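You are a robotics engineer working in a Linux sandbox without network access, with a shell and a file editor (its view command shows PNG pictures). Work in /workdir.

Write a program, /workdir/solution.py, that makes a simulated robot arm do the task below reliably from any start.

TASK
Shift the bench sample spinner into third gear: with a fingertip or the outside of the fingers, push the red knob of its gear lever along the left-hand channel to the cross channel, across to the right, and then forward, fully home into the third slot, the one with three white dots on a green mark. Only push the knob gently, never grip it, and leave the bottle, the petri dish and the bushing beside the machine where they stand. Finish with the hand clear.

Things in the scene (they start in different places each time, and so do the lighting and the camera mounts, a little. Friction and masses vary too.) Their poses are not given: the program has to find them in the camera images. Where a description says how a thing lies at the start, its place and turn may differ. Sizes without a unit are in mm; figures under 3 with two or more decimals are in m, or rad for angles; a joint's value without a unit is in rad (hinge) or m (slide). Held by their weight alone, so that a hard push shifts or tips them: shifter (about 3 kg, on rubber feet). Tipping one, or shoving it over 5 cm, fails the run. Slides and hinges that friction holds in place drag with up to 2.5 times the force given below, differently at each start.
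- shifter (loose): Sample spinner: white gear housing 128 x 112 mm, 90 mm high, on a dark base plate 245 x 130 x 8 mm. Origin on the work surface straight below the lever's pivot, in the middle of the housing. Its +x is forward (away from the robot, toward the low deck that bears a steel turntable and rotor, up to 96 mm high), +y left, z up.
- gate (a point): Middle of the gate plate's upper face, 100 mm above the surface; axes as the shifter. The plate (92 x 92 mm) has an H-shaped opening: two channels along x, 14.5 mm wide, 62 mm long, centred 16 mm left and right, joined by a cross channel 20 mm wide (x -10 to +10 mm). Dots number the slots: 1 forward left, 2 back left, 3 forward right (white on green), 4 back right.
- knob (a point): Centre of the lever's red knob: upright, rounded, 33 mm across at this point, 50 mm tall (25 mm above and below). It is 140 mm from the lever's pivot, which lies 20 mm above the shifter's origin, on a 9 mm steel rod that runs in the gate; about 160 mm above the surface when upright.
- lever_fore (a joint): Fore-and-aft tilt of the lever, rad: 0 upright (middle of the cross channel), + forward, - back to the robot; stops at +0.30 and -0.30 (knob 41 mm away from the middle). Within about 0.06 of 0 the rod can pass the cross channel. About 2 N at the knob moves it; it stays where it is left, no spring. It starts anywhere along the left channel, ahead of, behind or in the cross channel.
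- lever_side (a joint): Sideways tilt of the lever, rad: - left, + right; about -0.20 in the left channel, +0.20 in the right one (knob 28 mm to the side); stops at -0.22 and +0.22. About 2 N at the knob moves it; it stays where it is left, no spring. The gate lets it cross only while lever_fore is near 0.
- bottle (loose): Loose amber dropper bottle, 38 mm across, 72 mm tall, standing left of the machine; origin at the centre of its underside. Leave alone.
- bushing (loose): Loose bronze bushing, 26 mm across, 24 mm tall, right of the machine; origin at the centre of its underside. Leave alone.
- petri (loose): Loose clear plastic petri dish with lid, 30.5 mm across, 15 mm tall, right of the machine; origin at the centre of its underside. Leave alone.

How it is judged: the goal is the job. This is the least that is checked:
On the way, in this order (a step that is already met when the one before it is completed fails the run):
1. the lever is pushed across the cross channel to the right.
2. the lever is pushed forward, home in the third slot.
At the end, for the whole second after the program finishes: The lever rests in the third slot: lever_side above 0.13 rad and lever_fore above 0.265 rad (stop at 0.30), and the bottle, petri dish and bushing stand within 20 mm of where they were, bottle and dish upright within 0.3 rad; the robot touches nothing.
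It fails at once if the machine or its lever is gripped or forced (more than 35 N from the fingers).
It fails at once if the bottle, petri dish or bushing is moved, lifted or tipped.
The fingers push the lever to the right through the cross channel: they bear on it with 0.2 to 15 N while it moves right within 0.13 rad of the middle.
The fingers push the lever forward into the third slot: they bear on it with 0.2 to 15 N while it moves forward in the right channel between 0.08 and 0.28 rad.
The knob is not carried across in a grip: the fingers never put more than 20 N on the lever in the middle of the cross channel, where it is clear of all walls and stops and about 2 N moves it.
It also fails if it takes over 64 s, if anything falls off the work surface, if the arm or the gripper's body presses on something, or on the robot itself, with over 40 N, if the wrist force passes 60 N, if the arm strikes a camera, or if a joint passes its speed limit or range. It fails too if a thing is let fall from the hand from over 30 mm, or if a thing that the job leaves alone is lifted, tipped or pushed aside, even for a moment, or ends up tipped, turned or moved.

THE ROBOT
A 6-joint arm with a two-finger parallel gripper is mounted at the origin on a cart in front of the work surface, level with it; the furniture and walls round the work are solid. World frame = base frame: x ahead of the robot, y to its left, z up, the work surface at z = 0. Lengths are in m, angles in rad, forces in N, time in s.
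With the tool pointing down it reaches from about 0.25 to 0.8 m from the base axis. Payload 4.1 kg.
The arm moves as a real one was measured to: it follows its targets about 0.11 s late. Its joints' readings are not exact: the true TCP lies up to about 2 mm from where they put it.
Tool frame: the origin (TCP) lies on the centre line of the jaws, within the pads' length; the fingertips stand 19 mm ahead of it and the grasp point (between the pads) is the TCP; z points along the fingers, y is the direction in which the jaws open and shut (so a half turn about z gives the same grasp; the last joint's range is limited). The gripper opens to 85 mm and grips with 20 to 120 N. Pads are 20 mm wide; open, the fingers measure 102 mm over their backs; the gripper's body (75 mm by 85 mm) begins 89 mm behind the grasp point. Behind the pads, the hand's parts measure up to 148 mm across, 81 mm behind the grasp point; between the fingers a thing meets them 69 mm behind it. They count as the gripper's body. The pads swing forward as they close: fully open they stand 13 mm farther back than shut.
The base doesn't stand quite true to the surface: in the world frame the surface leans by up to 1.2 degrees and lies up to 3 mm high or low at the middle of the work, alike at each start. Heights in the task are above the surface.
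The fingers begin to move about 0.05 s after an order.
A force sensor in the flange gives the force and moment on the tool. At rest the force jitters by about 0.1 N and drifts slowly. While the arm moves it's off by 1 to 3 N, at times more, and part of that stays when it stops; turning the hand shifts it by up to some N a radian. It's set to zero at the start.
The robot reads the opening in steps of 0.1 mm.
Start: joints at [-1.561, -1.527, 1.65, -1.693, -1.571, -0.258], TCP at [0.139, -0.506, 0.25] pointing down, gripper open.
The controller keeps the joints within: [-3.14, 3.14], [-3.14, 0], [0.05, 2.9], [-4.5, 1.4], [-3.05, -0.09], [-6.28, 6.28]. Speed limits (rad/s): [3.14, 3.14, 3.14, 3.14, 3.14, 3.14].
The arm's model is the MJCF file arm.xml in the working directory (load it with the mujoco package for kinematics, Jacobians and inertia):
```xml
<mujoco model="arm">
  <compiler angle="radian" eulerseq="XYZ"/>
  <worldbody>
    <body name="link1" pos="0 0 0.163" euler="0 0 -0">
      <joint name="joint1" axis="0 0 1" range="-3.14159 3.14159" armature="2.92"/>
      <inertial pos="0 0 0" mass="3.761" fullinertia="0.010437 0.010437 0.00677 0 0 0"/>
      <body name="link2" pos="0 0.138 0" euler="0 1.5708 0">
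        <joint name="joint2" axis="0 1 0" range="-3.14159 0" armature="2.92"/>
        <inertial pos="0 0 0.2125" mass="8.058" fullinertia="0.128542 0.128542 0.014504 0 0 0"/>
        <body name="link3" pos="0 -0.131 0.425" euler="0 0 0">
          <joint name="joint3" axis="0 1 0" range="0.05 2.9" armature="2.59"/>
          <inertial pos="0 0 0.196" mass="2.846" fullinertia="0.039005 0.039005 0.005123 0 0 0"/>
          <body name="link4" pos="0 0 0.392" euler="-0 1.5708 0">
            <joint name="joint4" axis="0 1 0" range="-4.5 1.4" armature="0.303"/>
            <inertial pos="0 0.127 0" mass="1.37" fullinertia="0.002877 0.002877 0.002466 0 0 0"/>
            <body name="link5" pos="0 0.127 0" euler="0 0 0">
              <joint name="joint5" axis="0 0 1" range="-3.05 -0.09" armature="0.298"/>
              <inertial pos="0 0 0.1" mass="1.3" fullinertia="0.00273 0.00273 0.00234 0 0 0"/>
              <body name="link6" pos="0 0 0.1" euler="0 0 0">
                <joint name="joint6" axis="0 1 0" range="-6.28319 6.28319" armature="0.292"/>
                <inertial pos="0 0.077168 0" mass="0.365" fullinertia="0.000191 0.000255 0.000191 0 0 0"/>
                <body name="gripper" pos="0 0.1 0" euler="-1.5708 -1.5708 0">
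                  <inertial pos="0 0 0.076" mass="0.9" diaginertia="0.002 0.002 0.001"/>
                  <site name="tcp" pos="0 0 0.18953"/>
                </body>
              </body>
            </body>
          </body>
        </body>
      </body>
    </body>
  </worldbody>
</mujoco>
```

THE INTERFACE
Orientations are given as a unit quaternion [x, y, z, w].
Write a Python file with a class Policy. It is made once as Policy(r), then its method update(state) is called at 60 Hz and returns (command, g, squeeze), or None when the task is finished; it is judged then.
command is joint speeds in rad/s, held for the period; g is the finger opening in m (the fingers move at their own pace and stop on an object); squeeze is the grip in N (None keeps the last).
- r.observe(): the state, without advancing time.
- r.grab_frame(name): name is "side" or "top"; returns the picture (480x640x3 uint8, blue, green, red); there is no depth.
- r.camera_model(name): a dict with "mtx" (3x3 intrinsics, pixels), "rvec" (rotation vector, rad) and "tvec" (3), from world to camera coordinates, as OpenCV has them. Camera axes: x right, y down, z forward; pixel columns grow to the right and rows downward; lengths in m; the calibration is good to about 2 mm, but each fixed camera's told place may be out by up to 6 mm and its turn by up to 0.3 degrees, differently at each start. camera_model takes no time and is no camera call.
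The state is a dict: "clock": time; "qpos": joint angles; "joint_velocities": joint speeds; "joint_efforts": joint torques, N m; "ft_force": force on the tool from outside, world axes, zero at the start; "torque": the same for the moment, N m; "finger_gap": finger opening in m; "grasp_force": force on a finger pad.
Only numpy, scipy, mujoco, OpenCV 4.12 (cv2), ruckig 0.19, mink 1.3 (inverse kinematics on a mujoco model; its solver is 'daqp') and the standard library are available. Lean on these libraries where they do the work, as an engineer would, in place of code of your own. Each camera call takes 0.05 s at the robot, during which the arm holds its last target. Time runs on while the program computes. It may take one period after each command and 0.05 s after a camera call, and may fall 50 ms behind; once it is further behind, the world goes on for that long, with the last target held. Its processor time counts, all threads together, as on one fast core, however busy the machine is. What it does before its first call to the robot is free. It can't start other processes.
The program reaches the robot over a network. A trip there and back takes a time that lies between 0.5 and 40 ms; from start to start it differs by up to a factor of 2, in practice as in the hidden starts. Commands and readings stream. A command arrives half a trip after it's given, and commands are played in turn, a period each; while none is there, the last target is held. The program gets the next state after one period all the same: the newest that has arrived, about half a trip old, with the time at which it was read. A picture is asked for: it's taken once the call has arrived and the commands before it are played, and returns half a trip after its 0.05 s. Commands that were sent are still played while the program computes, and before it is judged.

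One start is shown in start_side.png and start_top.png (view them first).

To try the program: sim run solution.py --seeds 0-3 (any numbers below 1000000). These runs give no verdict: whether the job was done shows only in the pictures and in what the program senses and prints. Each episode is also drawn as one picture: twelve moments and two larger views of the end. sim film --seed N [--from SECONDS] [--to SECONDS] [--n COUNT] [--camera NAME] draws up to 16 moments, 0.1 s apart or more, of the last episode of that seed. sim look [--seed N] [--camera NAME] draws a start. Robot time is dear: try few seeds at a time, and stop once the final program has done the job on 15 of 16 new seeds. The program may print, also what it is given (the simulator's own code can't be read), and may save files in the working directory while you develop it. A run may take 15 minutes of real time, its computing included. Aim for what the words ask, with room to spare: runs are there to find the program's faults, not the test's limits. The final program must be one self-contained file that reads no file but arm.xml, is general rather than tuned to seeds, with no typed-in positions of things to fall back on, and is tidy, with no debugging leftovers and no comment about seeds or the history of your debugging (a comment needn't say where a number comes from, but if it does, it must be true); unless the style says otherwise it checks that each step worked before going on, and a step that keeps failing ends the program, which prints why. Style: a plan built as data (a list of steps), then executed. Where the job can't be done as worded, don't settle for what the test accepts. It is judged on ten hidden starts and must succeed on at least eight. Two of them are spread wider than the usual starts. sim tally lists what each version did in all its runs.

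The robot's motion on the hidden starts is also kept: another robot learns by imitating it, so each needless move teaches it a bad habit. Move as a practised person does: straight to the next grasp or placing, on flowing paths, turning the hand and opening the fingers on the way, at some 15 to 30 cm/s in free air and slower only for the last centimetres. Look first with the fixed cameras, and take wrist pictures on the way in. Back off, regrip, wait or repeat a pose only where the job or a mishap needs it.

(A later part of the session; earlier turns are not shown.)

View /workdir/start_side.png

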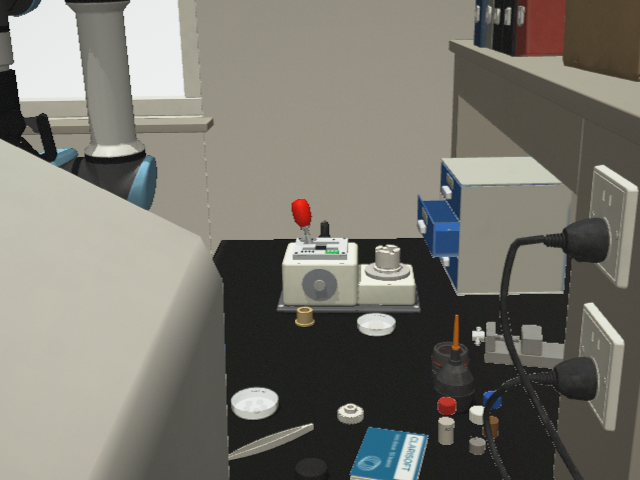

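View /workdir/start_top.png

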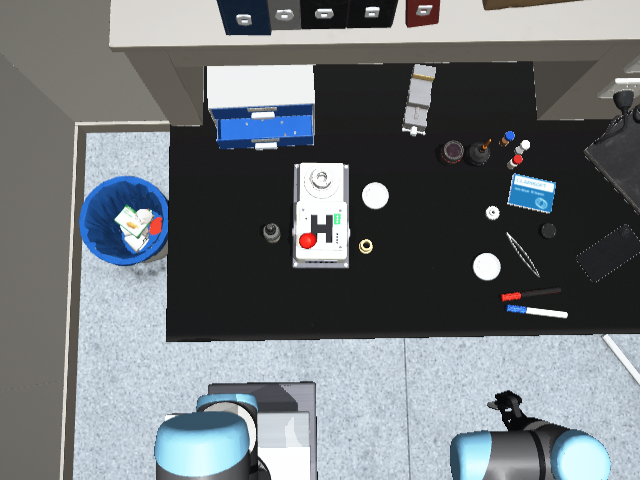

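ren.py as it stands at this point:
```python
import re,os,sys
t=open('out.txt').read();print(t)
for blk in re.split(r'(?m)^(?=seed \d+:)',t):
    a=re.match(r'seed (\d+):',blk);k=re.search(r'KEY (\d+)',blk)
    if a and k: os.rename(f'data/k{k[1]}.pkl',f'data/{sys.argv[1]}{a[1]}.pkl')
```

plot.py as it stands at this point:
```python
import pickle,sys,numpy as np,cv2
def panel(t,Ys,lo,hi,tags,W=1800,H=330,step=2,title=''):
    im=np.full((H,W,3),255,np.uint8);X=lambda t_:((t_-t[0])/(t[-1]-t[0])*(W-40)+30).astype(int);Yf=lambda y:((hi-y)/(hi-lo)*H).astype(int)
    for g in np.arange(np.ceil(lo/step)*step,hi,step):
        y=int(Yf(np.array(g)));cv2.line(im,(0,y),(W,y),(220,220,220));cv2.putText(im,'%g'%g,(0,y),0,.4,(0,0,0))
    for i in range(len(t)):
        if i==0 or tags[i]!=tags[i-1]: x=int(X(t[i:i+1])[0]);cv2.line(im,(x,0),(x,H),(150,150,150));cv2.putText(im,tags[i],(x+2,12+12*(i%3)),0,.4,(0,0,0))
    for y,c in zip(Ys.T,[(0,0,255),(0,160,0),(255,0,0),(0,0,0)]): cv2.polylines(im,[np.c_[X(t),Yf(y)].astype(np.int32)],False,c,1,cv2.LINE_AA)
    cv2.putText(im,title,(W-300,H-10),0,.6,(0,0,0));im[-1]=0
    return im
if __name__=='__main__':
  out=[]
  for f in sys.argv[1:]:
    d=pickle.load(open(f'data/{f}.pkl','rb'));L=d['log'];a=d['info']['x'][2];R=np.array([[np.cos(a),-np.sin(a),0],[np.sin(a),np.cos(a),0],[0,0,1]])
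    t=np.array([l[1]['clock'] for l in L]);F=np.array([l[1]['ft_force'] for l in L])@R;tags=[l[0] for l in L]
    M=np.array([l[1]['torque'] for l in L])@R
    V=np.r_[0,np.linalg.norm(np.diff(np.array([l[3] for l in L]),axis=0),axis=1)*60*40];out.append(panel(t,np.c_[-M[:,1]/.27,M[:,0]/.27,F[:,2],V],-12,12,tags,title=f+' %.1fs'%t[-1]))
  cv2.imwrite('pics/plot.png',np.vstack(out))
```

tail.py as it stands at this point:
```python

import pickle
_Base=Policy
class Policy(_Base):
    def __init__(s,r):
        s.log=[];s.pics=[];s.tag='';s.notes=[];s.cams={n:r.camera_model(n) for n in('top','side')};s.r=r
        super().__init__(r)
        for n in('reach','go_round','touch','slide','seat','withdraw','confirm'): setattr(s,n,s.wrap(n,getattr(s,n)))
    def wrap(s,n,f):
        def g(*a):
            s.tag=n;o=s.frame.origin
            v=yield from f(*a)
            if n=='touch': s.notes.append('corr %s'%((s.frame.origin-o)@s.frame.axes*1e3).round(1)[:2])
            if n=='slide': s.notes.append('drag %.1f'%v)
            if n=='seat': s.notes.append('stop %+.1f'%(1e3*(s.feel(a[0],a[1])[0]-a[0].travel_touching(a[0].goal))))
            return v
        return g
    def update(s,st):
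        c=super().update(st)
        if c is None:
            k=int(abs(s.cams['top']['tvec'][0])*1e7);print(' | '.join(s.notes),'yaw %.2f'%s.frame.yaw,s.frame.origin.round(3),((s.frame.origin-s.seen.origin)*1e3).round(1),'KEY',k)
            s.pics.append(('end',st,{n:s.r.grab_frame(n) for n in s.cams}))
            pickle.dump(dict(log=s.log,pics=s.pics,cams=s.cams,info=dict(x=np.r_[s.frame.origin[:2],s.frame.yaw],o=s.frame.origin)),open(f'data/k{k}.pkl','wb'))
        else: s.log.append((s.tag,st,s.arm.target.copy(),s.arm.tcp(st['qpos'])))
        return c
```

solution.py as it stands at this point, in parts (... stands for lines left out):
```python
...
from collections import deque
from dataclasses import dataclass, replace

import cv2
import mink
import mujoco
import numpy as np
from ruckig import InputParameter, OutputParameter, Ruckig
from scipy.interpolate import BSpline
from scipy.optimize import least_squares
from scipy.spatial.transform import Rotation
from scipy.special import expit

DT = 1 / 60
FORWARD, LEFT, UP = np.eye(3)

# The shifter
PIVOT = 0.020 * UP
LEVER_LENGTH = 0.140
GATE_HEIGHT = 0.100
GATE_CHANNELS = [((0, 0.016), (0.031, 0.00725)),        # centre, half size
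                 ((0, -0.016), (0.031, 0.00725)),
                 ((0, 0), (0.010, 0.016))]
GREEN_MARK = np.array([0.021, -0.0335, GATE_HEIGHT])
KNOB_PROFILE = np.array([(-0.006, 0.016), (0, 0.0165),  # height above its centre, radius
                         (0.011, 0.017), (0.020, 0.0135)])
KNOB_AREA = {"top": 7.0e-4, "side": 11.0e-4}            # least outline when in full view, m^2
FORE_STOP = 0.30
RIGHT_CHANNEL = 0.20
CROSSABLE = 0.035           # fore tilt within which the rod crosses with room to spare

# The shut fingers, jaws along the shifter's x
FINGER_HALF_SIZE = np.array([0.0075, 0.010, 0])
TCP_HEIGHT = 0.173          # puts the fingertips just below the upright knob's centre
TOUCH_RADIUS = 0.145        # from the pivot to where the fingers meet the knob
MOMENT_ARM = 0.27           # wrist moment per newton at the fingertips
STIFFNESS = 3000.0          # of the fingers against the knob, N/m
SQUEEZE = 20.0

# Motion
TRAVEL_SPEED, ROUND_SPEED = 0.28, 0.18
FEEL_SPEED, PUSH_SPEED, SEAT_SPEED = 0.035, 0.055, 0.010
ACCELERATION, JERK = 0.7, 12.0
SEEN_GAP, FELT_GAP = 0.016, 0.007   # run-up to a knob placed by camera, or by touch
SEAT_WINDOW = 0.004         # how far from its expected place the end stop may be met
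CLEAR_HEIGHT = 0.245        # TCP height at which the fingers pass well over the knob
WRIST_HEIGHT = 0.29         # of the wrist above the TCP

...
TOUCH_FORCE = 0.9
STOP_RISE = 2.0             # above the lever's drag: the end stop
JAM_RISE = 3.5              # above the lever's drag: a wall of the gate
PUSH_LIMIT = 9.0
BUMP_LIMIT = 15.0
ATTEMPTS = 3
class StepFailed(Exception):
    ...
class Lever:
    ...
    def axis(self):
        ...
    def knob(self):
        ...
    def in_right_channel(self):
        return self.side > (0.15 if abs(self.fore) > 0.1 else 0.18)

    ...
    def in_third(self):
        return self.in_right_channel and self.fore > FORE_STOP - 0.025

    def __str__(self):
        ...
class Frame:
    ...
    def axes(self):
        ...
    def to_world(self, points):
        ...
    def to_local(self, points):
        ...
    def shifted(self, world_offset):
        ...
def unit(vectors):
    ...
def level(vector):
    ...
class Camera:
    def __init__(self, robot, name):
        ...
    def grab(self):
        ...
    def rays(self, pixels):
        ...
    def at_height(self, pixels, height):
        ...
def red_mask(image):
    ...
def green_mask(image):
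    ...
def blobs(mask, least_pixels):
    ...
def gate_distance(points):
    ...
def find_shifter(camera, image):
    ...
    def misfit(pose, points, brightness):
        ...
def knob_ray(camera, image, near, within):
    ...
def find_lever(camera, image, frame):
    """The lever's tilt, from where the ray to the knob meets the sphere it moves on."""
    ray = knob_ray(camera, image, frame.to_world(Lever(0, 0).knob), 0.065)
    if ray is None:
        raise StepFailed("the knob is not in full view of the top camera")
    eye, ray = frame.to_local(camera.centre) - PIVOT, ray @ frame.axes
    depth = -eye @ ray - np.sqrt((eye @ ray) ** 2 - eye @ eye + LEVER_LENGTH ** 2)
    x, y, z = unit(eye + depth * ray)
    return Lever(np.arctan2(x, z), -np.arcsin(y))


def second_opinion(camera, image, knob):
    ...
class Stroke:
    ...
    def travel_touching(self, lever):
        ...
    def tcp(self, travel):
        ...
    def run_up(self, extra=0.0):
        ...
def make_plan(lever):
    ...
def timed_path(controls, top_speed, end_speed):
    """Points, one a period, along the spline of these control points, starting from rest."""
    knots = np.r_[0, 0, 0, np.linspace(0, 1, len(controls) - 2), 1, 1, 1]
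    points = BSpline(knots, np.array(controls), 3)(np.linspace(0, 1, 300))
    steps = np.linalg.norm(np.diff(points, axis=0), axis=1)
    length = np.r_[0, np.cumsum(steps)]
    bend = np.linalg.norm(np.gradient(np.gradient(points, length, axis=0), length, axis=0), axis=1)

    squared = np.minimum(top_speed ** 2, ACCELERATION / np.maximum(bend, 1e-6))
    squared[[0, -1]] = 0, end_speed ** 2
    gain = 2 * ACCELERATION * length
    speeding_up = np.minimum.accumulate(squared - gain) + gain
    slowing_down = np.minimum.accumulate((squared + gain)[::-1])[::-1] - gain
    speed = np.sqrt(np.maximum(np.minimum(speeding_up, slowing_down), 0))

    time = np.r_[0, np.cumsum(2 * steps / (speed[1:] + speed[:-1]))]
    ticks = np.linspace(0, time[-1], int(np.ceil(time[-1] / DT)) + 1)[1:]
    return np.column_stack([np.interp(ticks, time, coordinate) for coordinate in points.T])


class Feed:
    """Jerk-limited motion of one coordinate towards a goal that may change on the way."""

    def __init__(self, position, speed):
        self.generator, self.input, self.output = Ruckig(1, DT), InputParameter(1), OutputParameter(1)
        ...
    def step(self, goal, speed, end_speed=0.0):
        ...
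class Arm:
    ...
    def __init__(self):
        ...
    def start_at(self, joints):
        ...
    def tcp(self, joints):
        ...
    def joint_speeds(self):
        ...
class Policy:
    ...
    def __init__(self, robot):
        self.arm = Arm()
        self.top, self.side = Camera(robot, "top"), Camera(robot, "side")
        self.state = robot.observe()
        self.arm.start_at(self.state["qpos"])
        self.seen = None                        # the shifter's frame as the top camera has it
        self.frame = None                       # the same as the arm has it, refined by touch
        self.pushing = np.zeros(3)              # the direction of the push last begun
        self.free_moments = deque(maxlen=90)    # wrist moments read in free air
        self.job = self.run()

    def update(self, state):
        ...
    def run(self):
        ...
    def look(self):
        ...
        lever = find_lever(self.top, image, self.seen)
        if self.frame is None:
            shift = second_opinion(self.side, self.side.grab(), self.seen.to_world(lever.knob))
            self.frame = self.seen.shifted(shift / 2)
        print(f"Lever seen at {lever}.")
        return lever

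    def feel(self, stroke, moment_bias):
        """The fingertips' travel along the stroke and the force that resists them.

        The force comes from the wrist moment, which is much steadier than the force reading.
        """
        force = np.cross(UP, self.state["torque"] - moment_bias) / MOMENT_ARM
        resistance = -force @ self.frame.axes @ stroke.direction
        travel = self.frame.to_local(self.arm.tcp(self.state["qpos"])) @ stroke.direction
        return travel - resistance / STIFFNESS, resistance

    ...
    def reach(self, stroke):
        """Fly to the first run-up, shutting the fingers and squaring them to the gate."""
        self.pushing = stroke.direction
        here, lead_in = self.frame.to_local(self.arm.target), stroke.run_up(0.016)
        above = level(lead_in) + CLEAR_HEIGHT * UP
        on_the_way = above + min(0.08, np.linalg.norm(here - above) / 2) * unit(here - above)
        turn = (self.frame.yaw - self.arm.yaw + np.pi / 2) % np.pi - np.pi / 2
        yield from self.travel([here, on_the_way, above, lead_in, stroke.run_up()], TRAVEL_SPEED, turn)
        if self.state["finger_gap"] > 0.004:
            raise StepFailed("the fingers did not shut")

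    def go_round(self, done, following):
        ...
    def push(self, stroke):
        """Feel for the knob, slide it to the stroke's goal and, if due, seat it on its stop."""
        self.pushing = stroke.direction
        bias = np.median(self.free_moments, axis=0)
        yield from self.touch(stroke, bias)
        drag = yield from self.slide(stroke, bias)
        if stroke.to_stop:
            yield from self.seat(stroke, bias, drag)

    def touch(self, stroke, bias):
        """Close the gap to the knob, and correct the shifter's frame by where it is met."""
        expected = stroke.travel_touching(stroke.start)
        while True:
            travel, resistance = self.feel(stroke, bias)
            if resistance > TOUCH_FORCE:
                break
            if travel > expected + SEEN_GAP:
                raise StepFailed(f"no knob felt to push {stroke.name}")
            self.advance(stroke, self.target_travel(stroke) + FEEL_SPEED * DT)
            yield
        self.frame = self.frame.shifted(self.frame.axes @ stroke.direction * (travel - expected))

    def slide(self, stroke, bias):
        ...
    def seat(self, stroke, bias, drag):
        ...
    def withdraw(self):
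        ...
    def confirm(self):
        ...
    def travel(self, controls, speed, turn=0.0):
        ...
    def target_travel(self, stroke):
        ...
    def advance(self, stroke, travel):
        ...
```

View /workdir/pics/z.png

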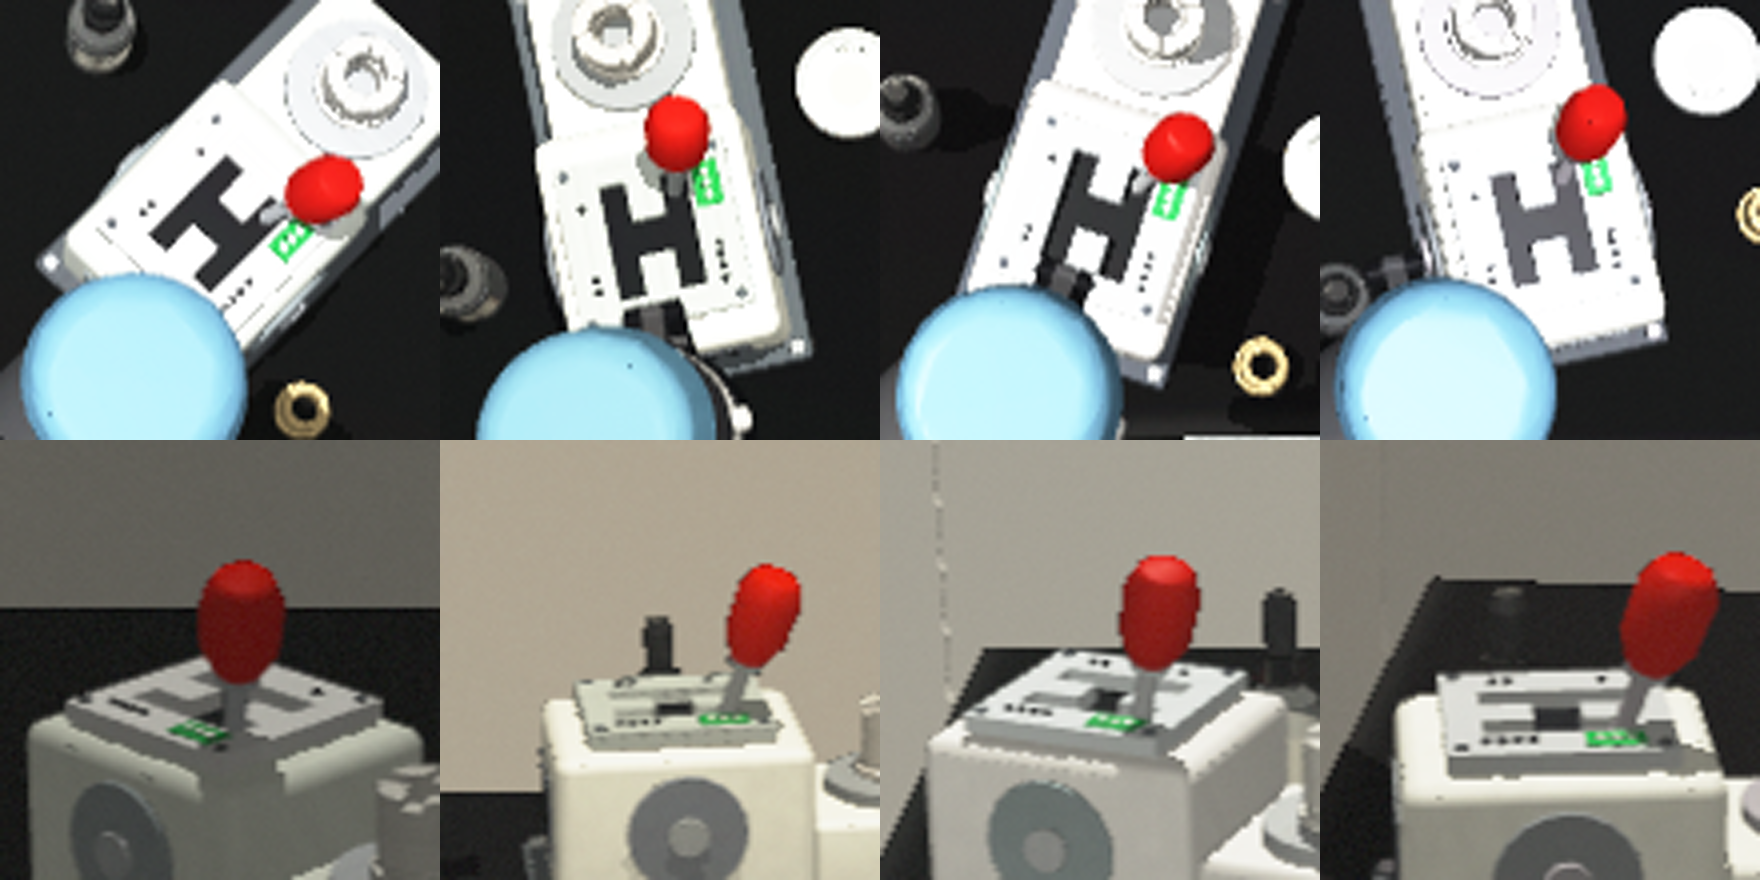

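```bash
cd /workdir; python - <<'E'
s=open('solution.py').read()
def R(a,b):
    global s
    assert s.count(a)==1,a
    s=s.replace(a,b)
R('import BSpline','import BSpline, CubicHermiteSpline')
R('LEVER_LENGTH = 0.140\n',"LEVER_LENGTH = 0.140\nOUTLINE_RADIUS = 0.143      # from the pivot to the middle of the knob's outline seen from above\n")
R('eye @ eye + LEVER_LENGTH ** 2','eye @ eye + OUTLINE_RADIUS ** 2')
R('RIGHT_CHANNEL = 0.20\n',"RIGHT_CHANNEL = 0.195       # side tilt midway between the channel's inner wall and the stop\n")
R('self.side > (0.15 if abs(self.fore) > 0.1 else 0.18)','self.side > (0.15 if abs(self.fore) > 0.1 else 0.175)')
R('FORE_STOP - 0.025','FORE_STOP - 0.015')
R('0.035, 0.055, 0.010','0.035, 0.060, 0.014')
R('''
    time = np.r_[0, np.cumsum(2 * steps / (speed[1:] + speed[:-1]))]
    ticks = np.linspace(0, time[-1], int(np.ceil(time[-1] / DT)) + 1)[1:]
    return np.column_stack([np.interp(ticks, time, coordinate) for coordinate in points.T])
''','''    peak = np.argmax(speed)
    speed[peak:] = np.minimum.accumulate(speed[peak:])      # no second spurt after a bend

    time = np.r_[0, np.cumsum(2 * steps / (speed[1:] + speed[:-1]))]
    ticks = np.linspace(0, time[-1], int(np.ceil(time[-1] / DT)) + 1)[1:]
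    covered = CubicHermiteSpline(time, length, speed)(ticks)
    return np.column_stack([np.interp(covered, length, coordinate) for coordinate in points.T])
''')
R('min(0.08, np.linalg','min(0.11, np.linalg')
R('deque(maxlen=90)    # wrist moments read in free air','deque(maxlen=50)    # the latest wrist moments read in free air')
R('''    def feel(self, stroke, moment_bias):''','''    def feel(self, stroke):''')
R('''        force = np.cross(UP, self.state["torque"] - moment_bias) / MOMENT_ARM
''','''        moment = self.state["torque"] - np.median(self.free_moments, axis=0)
        force = np.cross(UP, moment) / MOMENT_ARM
''')
R('''        bias = np.median(self.free_moments, axis=0)
''','')
s=s.replace('(stroke, bias','(stroke').replace('stroke, bias','stroke')
R('''felt to push {stroke.name}")
''','''felt to push {stroke.name}")
            self.free_moments.append(self.state["torque"])
''')
open('solution.py','w').write(s)
E
sed -i 's/s.feel(a\[0\],a\[1\])/s.feel(a[0])/' tail.py; grep -n bias solution.py; python offline.py | tail -20 | cut -c1-200 | sed -n '1,5p;16,20p'
for s in $(seq 100 159); do sim look --seed $s --camera top >/dev/null; mv pics/look_$s*.png data/top_$s.png; done; ls data | head -80 | tail -8; python -c "
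import cv2;print(cv2.imread('data/top_100.png').shape)"
```

```text
(0.44, -0.3) 0.3 0.29 ['reach 2.42s vmax 0.28 min 23', 'go_round 0.87s vmax 0.18 min 16', 'go_round 0.83s vmax 0.18 min 13', 'withdraw 1.10s vmax 0.28 min 36']
(0.44, -0.3) 0.3 0.05 ['reach 2.23s vmax 0.28 min 23', 'go_round 0.87s vmax 0.18 min 16', 'go_round 0.83s vmax 0.18 min 13', 'withdraw 1.10s vmax 0.28 min 36']
(0.44, -0.3) 0.3 0 ['reach 2.13s vmax 0.28 min 23', 'go_round 0.85s vmax 0.18 min 17', 'withdraw 1.10s vmax 0.28 min 36']
(0.44, -0.3) 0.3 -0.05 ['reach 1.80s vmax 0.28 min 24', 'go_round 0.87s vmax 0.18 min 16', 'go_round 0.83s vmax 0.18 min 13', 'withdraw 1.10s vmax 0.28 min 36']
(0.44, -0.3) 0.3 -0.29 ['reach 1.75s vmax 0.28 min 23', 'go_round 0.87s vmax 0.18 min 16', 'go_round 0.83s vmax 0.18 min 13', 'withdraw 1.10s vmax 0.28 min 36']
(0.45, 0.05) -0.8 0.29 ['reach 3.08s vmax 0.28 min 23', 'go_round 0.87s vmax 0.18 min 16', 'go_round 0.83s vmax 0.18 min 13', 'withdraw 0.97s vmax 0.25 min 26']
(0.45, 0.05) -0.8 0.05 ['reach 3.02s vmax 0.28 min 24', 'go_round 0.87s vmax 0.18 min 16', 'go_round 0.83s vmax 0.18 min 13', 'withdraw 0.97s vmax 0.25 min 26']
(0.45, 0.05) -0.8 0 ['reach 3.32s vmax 0.28 min 23', 'go_round 0.85s vmax 0.18 min 17', 'withdraw 0.97s vmax 0.25 min 26']
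(0.45, 0.05) -0.8 -0.05 ['reach 3.15s vmax 0.28 min 24', 'go_round 0.87s vmax 0.18 min 16', 'go_round 0.83s vmax 0.18 min 13', 'withdraw 0.97s vmax 0.25 min 26']
(0.45, 0.05) -0.8 -0.29 ['reach 3.27s vmax 0.28 min 23', 'go_round 0.87s vmax 0.18 min 16', 'go_round 0.83s vmax 0.18 min 13', 'withdraw 0.97s vmax 0.25 min 26']
s2.pkl
s3.pkl
s4.pkl
s5.pkl
s6.pkl
s7.pkl
s8.pkl
s9.pkl
mv: cannot stat 'pics/look_100*.png': No such file or directory
mv: cannot stat 'pics/look_101*.png': No such file or directory
mv: cannot stat 'pics/look_102*.png': No such file or directory
mv: cannot stat 'pics/look_103*.png': No such file or directory
mv: cannot stat 'pics/look_104*.png': No such file or directory
mv: cannot stat 'pics/look_105*.png': No such file or directory
mv: cannot stat 'pics/look_106*.png': No such file or directory
mv: cannot stat 'pics/look_107*.png': No such file or directory
mv: cannot stat 'pics/look_108*.png': No such file or directory
mv: cannot stat 'pics/look_109*.png': No such file or directory
mv: cannot stat 'pics/look_110*.png': No such file or directory
mv: cannot stat 'pics/look_111*.png': No such file or directory
mv: cannot stat 'pics/look_112*.png': No such file or directory
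mv: cannot stat 'pics/look_113*.png': No such file or directory
mv: cannot stat 'pics/look_114*.png': No such file or directory
mv: cannot stat 'pics/look_115*.png': No such file or directory
mv: cannot stat 'pics/look_116*.png': No such file or directory
mv: cannot stat 'pics/look_117*.png': No such file or directory
mv: cannot stat 'pics/look_118*.png': No such file or directory
mv: cannot stat 'pics/look_119*.png': No such file or directory
mv: cannot stat 'pics/look_120*.png': No such file or directory
mv: cannot stat 'pics/look_121*.png': No such file or directory
mv: cannot stat 'pics/look_122*.png': No such file or directory
mv: cannot stat 'pics/look_123*.png': No such file or directory
mv: cannot stat 'pics/look_124*.png': No such file or directory
mv: cannot stat 'pics/look_125*.png': No such file or directory
mv: cannot stat 'pics/look_126*.png': No such file or directory
mv: cannot stat 'pics/look_127*.png': No such file or directory
mv: cannot stat 'pics/look_128*.png': No such file or directory
mv: cannot stat 'pics/look_129*.png': No such file or directory
mv: cannot stat 'pics/look_130*.png': No such file or directory
mv: cannot stat 'pics/look_131*.png': No such file or directory
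mv: cannot stat 'pics/look_132*.png': No such file or directory
mv: cannot stat 'pics/look_133*.png': No such file or directory
mv: cannot stat 'pics/look_134*.png': No such file or directory
mv: cannot stat 'pics/look_135*.png': No such file or directory
mv: cannot stat 'pics/look_136*.png': No such file or directory
mv: cannot stat 'pics/look_137*.png': No such file or directory
mv: cannot stat 'pics/look_138*.png': No such file or directory
mv: cannot stat 'pics/look_139*.png': No such file or directory
mv: cannot stat 'pics/look_140*.png': No such file or directory
mv: cannot stat 'pics/look_141*.png': No such file or directory
mv: cannot stat 'pics/look_142*.png': No such file or directory
mv: cannot stat 'pics/look_143*.png': No such file or directory
mv: cannot stat 'pics/look_144*.png': No such file or directory
mv: cannot stat 'pics/look_145*.png': No such file or directory
mv: cannot stat 'pics/look_146*.png': No such file or directory
mv: cannot stat 'pics/look_147*.png': No such file or directory
mv: cannot stat 'pics/look_148*.png': No such file or directory
mv: cannot stat 'pics/look_149*.png': No such file or directory
mv: cannot stat 'pics/look_150*.png': No such file or directory
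mv: cannot stat 'pics/look_151*.png': No such file or directory
mv: cannot stat 'pics/look_152*.png': No such file or directory
mv: cannot stat 'pics/look_153*.png': No such file or directory
mv: cannot stat 'pics/look_154*.png': No such file or directory
mv: cannot stat 'pics/look_155*.png': No such file or directory
mv: cannot stat 'pics/look_156*.png': No such file or directory
mv: cannot stat 'pics/look_157*.png': No such file or directory
mv: cannot stat 'pics/look_158*.png': No such file or directory
mv: cannot stat 'pics/look_159*.png': No such file or directory
[ WARN:0@0.009] global loadsave.cpp:275 findDecoder imread_('data/top_100.png'): can't open/read file: check file path/integrity
Traceback (most recent call last):
  File "<string>", line 2, in <module>
    import cv2;print(cv2.imread('data/top_100.png').shape)
                     ^^^^^^^^^^^^^^^^^^^^^^^^^^^^^^^^^^^^
AttributeError: 'NoneType' object has no attribute 'shape'
```

```bash
cd /workdir; sim look --seed 100 --camera top; ls -t pics | head -70 | tr '\n' ' '
```

```text
picture: /workdir/pics/look_64.png
look_64.png look_63.png look_62.png look_61.png look_60.png look_59.png look_58.png look_57.png look_56.png look_55.png look_54.png look_53.png look_52.png look_51.png look_50.png look_49.png look_48.png look_47.png look_46.png look_45.png look_44.png look_43.png look_42.png look_41.png look_40.png look_39.png look_38.png look_37.png look_36.png look_35.png look_34.png look_33.png look_32.png look_31.png look_30.png look_29.png look_28.png look_27.png look_26.png look_25.png look_24.png look_23.png look_22.png look_21.png look_20.png look_19.png look_18.png look_17.png look_16.png look_15.png look_14.png look_13.png look_12.png look_11.png look_10.png look_9.png look_8.png look_7.png look_6.png look_5.png look_4.png z.png plot.png film_18_3.png film_18_2.png film_18_1.png film_18_0.png film_14_2.png film_14_1.png sides.png
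```

```bash
cd /workdir; cat > many.py <<'E'
import pickle,numpy as np,cv2,solution as S
class Rb:
    def __init__(s,d): s.d=d
    def camera_model(s,n): return s.d[n][1]
cam=S.Camera(Rb(pickle.load(open('data/s2.pkl','rb'))),'top');T=[]
for i in range(60):
    im=cv2.imread(f'pics/look_{i+4}.png');f=im.astype(np.float32)
    try:
        fr=S.find_shifter(cam,f);l=S.find_lever(cam,f,fr);n=[b[0] for b in S.blobs(S.green_mask(f),15)]
        k=fr.to_world(l.knob);ar=[c*((k-cam.centre)@(k-cam.centre))/cam.matrix[0,0]**2*1e4 for c,p in S.blobs(S.red_mask(f),100) if np.linalg.norm(np.cross(cam.rays(p),k-cam.centre))<.01]
        print(100+i,fr.origin[:2].round(2),'%.2f'%fr.yaw,l,n,np.round(ar,1))
    except S.StepFailed as e: print(100+i,'FAIL',e)
    T.append(cv2.resize(im[90:370,140:500],(180,140),interpolation=cv2.INTER_AREA))
cv2.imwrite('pics/z.png',np.vstack([np.hstack(T[i:i+10]) for i in range(0,60,10)]))
E
python many.py
```

View /workdir/pics/z.png

```text
100 [ 0.55 -0.01] 0.26 fore +0.279, side -0.187 [np.int32(55), np.int32(68), np.int32(56)] [11.3]
101 [ 0.51 -0.14] -0.11 fore -0.051, side -0.187 [np.int32(68), np.int32(25), np.int32(37), np.int32(71)] [10.]
102 [ 0.55 -0.03] -0.24 fore +0.225, side -0.212 [np.int32(46), np.int32(67), np.int32(28)] [11.7]
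103 [ 0.52 -0.22] -0.27 fore -0.125, side -0.200 [np.int32(55), np.int32(72), np.int32(59)] [9.7]
104 [ 0.57 -0.09] -0.41 fore -0.072, side -0.212 [np.int32(78), np.int32(74), np.int32(70)] [11.4]
105 [ 0.47 -0.01] 0.00 fore -0.022, side -0.195 [np.int32(61), np.int32(58), np.int32(76)] [10.8]
106 [ 0.53 -0.27] -0.57 fore +0.134, side -0.204 [np.int32(57), np.int32(39), np.int32(72)] [11.1]
107 [ 0.53 -0.21] 0.22 fore -0.109, side -0.204 [np.int32(35), np.int32(66), np.int32(58)] [9.5]
108 [ 0.46 -0.02] -0.09 fore -0.075, side -0.208 [np.int32(38), np.int32(65), np.int32(75)] [10.9]
109 [ 0.4  -0.13] 0.03 fore +0.271, side -0.196 [np.int32(38), np.int32(57), np.int32(72)] [11.1]
110 [ 0.52 -0.06] 0.34 fore -0.021, side -0.184 [np.int32(116), np.int32(73)] [10.3]
111 [ 0.58 -0.25] -0.25 fore -0.103, side -0.208 [np.int32(77), np.int32(50), np.int32(55)] [11.]
112 [ 0.54 -0.17] -0.58 fore -0.163, side -0.202 [np.int32(33), np.int32(71), np.int32(61)] [10.3]
113 [ 0.5  -0.09] 0.39 fore +0.165, side -0.189 [np.int32(58), np.int32(28), np.int32(28), np.int32(67)] [10.]
114 [ 0.51 -0.21] 0.34 fore +0.180, side -0.202 [np.int32(53), np.int32(51), np.int32(68)] [10.2]
115 [ 0.41 -0.23] -0.04 fore +0.078, side -0.201 [np.int32(40), np.int32(21), np.int32(76)] [9.4]
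116 [ 0.48 -0.1 ] 0.53 fore +0.253, side -0.191 [np.int32(60), np.int32(47), np.int32(71)] [10.9]
117 [ 0.46 -0.09] -0.31 fore +0.087, side -0.203 [np.int32(63), np.int32(57), np.int32(71)] [10.6]
118 [ 0.49 -0.05] -0.08 fore +0.004, side -0.188 [np.int32(36), np.int32(15), np.int32(43), np.int32(76)] [10.5]
119 [ 0.48 -0.05] -0.09 fore -0.197, side -0.198 [np.int32(61), np.int32(23), np.int32(28), np.int32(63)] [10.5]
120 [ 0.53 -0.27] 0.27 fore +0.005, side -0.196 [np.int32(67), np.int32(55), np.int32(70)] [9.5]
121 [ 0.41 -0.1 ] -0.10 fore +0.128, side -0.186 [np.int32(43), np.int32(48), np.int32(73)] [10.]
122 [ 0.45 -0.15] -0.12 fore -0.129, side -0.199 [np.int32(67), np.int32(64), np.int32(69)] [9.4]
123 [ 0.55 -0.26] -0.60 fore +0.241, side -0.198 [np.int32(46), np.int32(58), np.int32(79)] [11.3]
124 [ 0.5  -0.14] -0.12 fore +0.098, side -0.201 [np.int32(56), np.int32(62), np.int32(73)] [10.3]
125 [ 0.45 -0.15] -0.37 fore -0.133, side -0.212 [np.int32(44), np.int32(52), np.int32(71)] [9.3]
126 [ 0.54 -0.09] 0.60 fore -0.220, side -0.196 [np.int32(54), np.int32(68), np.int32(75)] [9.9]
127 [ 0.58 -0.29] 0.19 fore +0.041, side -0.209 [np.int32(76), np.int32(54), np.int32(58)] [10.]
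128 [ 0.44 -0.03] 0.50 fore +0.270, side -0.200 [np.int32(78), np.int32(62), np.int32(69)] [11.5]
129 [ 0.54 -0.21] 0.21 fore +0.163, side -0.191 [np.int32(134), np.int32(70)] [10.5]
130 [ 0.6  -0.29] -0.23 fore -0.012, side -0.187 [np.int32(65), np.int32(81), np.int32(61)] [10.]
131 [ 0.52 -0.16] -0.77 fore +0.244, side -0.208 [np.int32(58), np.int32(51), np.int32(70)] [11.2]
132 [ 0.45 -0.  ] 0.53 fore +0.137, side -0.191 [np.int32(75), np.int32(64), np.int32(74)] [11.5]
133 [ 0.49 -0.17] 0.02 fore +0.158, side -0.195 [np.int32(35), np.int32(39), np.int32(76)] [10.]
134 [ 0.53 -0.21] -0.10 fore -0.117, side -0.211 [np.int32(67), np.int32(70), np.int32(60)] [10.4]
135 [ 0.47 -0.15] 0.41 fore +0.255, side -0.192 [np.int32(30), np.int32(54), np.int32(67)] [10.]
136 [ 0.42 -0.11] 0.38 fore +0.116, side -0.199 [np.int32(75), np.int32(53), np.int32(68)] [9.7]
137 [ 0.55 -0.14] -0.14 fore +0.097, side -0.199 [np.int32(53), np.int32(74), np.int32(54)] [10.4]
138 [ 0.45 -0.14] -0.09 fore -0.103, side -0.191 [np.int32(56), np.int32(52), np.int32(81)] [9.4]
139 [ 0.48 -0.24] -0.28 fore +0.090, side -0.195 [np.int32(60), np.int32(52), np.int32(67)] [10.]
140 [ 0.5  -0.14] -0.09 fore -0.222, side -0.203 [np.int32(65), np.int32(64), np.int32(73)] [10.5]
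141 [ 0.47 -0.06] 0.08 fore -0.123, side -0.194 [np.int32(73), np.int32(62), np.int32(75)] [10.8]
142 [ 0.5  -0.13] 0.61 fore +0.189, side -0.193 [np.int32(56), np.int32(56), np.int32(72)] [10.3]
143 [ 0.47 -0.04] 0.06 fore +0.073, side -0.200 [np.int32(66), np.int32(22), np.int32(37), np.int32(78)] [10.3]
144 [ 0.44 -0.25] -0.31 fore +0.188, side -0.197 [np.int32(60), np.int32(50), np.int32(71)] [9.7]
145 [ 0.46 -0.13] -0.07 fore +0.074, side -0.191 [np.int32(39), np.int32(16), np.int32(31), np.int32(65)] [10.3]
146 [ 0.43 -0.07] 0.14 fore +0.065, side -0.187 [np.int32(63), np.int32(59), np.int32(68)] [10.3]
147 [0.45 0.03] -0.01 fore -0.243, side -0.190 [np.int32(82), np.int32(68), np.int32(77)] [11.2]
148 [ 0.5  -0.16] -0.36 fore +0.260, side -0.209 [np.int32(59), np.int32(61), np.int32(69)] [11.1]
149 [ 0.41 -0.2 ] -0.35 fore +0.168, side -0.195 [np.int32(36), np.int32(59), np.int32(77)] [10.]
150 [ 0.52 -0.04] -0.27 fore -0.005, side -0.202 [np.int32(53), np.int32(67), np.int32(68)] [10.5]
151 [ 0.42 -0.22] -0.30 fore +0.104, side -0.201 [np.int32(66), np.int32(16), np.int32(44), np.int32(74)] [9.9]
152 [ 0.52 -0.1 ] 0.37 fore +0.246, side -0.191 [np.int32(65), np.int32(55), np.int32(75)] [11.2]
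153 [ 0.53 -0.14] 0.20 fore -0.056, side -0.196 [np.int32(64), np.int32(74), np.int32(63)] [10.2]
154 [ 0.52 -0.08] 0.06 fore +0.142, side -0.190 [np.int32(67), np.int32(65), np.int32(67)] [10.7]
155 [ 0.54 -0.16] 0.25 fore +0.263, side -0.194 [np.int32(59), np.int32(71), np.int32(37)] [11.1]
156 [ 0.54 -0.33] -0.53 fore -0.057, side -0.196 [np.int32(48), np.int32(71), np.int32(57)] [10.2]
157 [ 0.5  -0.06] -0.63 fore +0.212, side -0.194 [np.int32(57), np.int32(60), np.int32(64)] [11.3]
158 [ 0.44 -0.08] -0.07 fore -0.148, side -0.194 [np.int32(56), np.int32(58), np.int32(85)] [9.8]
159 [ 0.44 -0.05] 0.22 fore +0.132, side -0.196 [np.int32(82), np.int32(60), np.int32(80)] [10.4]
```

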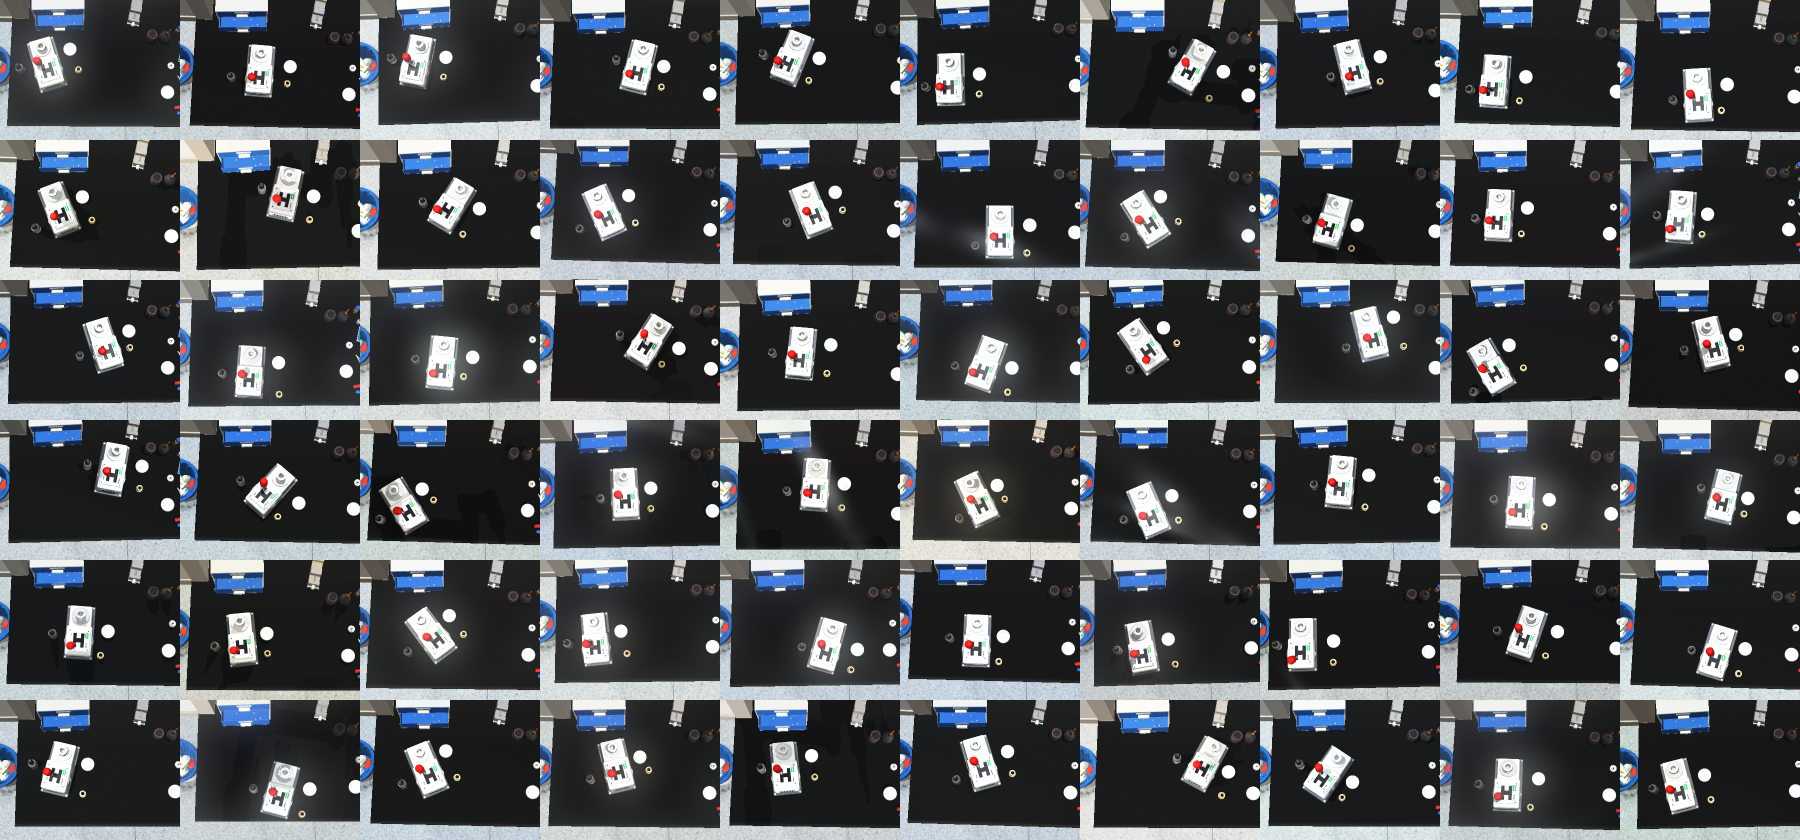

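```bash
cd /workdir; cat > margin.py <<'E'
exec(open('many.py').read().split('for i in range(60)')[0])
A=[];B=[]
for i in range(60):
    image=cv2.imread(f'pics/look_{i+4}.png').astype(np.float32);nk=cv2.dilate(S.red_mask(image),np.ones((5,5),np.uint8))==0;true=S.find_shifter(cam,image);G=[]
    for _,mark in S.blobs(S.green_mask(image),15):
        r,c=np.nonzero(cv2.circle(np.zeros(nk.shape,np.uint8),np.int32(mark),42,1,-1)&nk);P=cam.at_height(np.c_[c,r],.1);sh=image[r,c,1]
        for yaw in np.radians(np.arange(-180,180,5)):
            f=S.Frame(cam.at_height(mark,.1),yaw);f=f.shifted(-f.axes@S.GREEN_MARK);d=S.gate_distance(f.to_local(P));o,p=sh[d<-.002],sh[(d>.002)&(d<.008)]
            if min(len(o),len(p))>50:G.append((np.linalg.norm(f.origin-true.origin)<.012,p.mean()-o.mean()))
    G=np.array(G);A.append(G[G[:,0]==1,1].max());B.append(G[G[:,0]==0,1].max())
print('true',np.min(A),np.median(A),'rival',np.max(B),np.median(B))
E
python margin.py; cat solution.py tail.py > dev.py; for s in 100 105 109 126 127 130; do sim run dev.py --seeds $s > out.txt; python ren.py d | grep -v -e drawn -e '^1 run' -e '^$'; done; python plot.py d100 d105 d126 d127
```

View /workdir/pics/plot.png

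```text
true 125.03435 178.31096 rival 87.23044 59.982346
seed 100: ran (11.81 s)
  peaks (forces smoothed over 0.04 s; joint_speed as a share of its limit): {'wrist_N': 6.71, 'joint_speed': 0.22}
  printed:
    Lever seen at fore +0.271, side -0.198.
    Lever seen at fore +0.302, side +0.197.
    The lever is home in third gear.
    corr [ 5.1 -0. ] | drag 3.3 | corr [0.  6.2] | drag 2.4 | corr [1.4 0. ] | drag 3.9 | stop -0.8 yaw 0.30 [ 0.548 -0.028  0.   ] [3.8 7.8 0. ] KEY 2105563
seed 105: ran (10.24 s, 0.06 s of it while the program computed)
  peaks (forces smoothed over 0.04 s; joint_speed as a share of its limit): {'wrist_N': 5.12, 'joint_speed': 0.29}
  printed:
    Lever seen at fore -0.022, side -0.193.
    Lever seen at fore +0.302, side +0.191.
    The lever is home in third gear.
    corr [ 0.  -9.3] | drag 4.9 | corr [-3.5 -0. ] | drag 2.6 | stop -0.1 yaw -0.00 [0.466 0.002 0.   ] [-5.3 -9.9  0. ] KEY 1369264
seed 109: ran (11.15 s)
  peaks (forces smoothed over 0.04 s; joint_speed as a share of its limit): {'wrist_N': 7.91, 'joint_speed': 0.24}
  printed:
    Lever seen at fore +0.253, side -0.199.
    Lever seen at fore +0.302, side +0.194.
    The lever is home in third gear.
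    corr [ 0.5 -0. ] | drag 4.3 | corr [0.  6.9] | drag 3.6 | corr [ 1.4 -0. ] | drag 5.0 | stop -1.2 yaw 0.08 [ 0.421 -0.139  0.   ] [4.6 8.3 0. ] KEY 1925162
seed 126: ran (11.26 s)
  peaks (forces smoothed over 0.04 s; joint_speed as a share of its limit): {'wrist_N': 7.38, 'joint_speed': 0.22}
  printed:
    Lever seen at fore -0.205, side -0.196.
    Lever seen at fore +0.303, side +0.198.
    The lever is home in third gear.
    corr [1.8 0. ] | drag 3.9 | corr [ 0.  -0.3] | drag 5.0 | corr [-1.5 -0. ] | drag 4.3 | stop +2.3 yaw 0.61 [ 0.527 -0.117  0.   ] [-2.9 -0.1  0. ] KEY 1897628
seed 127: ran (11.23 s)
  peaks (forces smoothed over 0.04 s; joint_speed as a share of its limit): {'wrist_N': 6.6, 'joint_speed': 0.21}
  printed:
    Lever seen at fore +0.044, side -0.201.
    Lever seen at fore +0.304, side +0.190.
    The lever is home in third gear.
    corr [-2.9  0. ] | drag 3.3 | corr [-0.  -4.2] | drag 4.5 | corr [ 2. -0.] | drag 4.1 | stop -0.9 yaw 0.22 [ 0.578 -0.284  0.   ] [-0.3 -3.7  0. ] KEY 1631842
seed 130: ran (9.83 s)
  peaks (forces smoothed over 0.04 s; joint_speed as a share of its limit): {'wrist_N': 6.69, 'joint_speed': 0.3}
  printed:
    Lever seen at fore -0.011, side -0.196.
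    Lever seen at fore +0.300, side +0.186.
    The lever is home in third gear.
    corr [-0.  -5.2] | drag 2.7 | corr [-0. -0.] | drag 4.2 | stop +0.4 yaw -0.22 [ 0.592 -0.31   0.   ] [-0.6 -5.5  0. ] KEY 1823651
```

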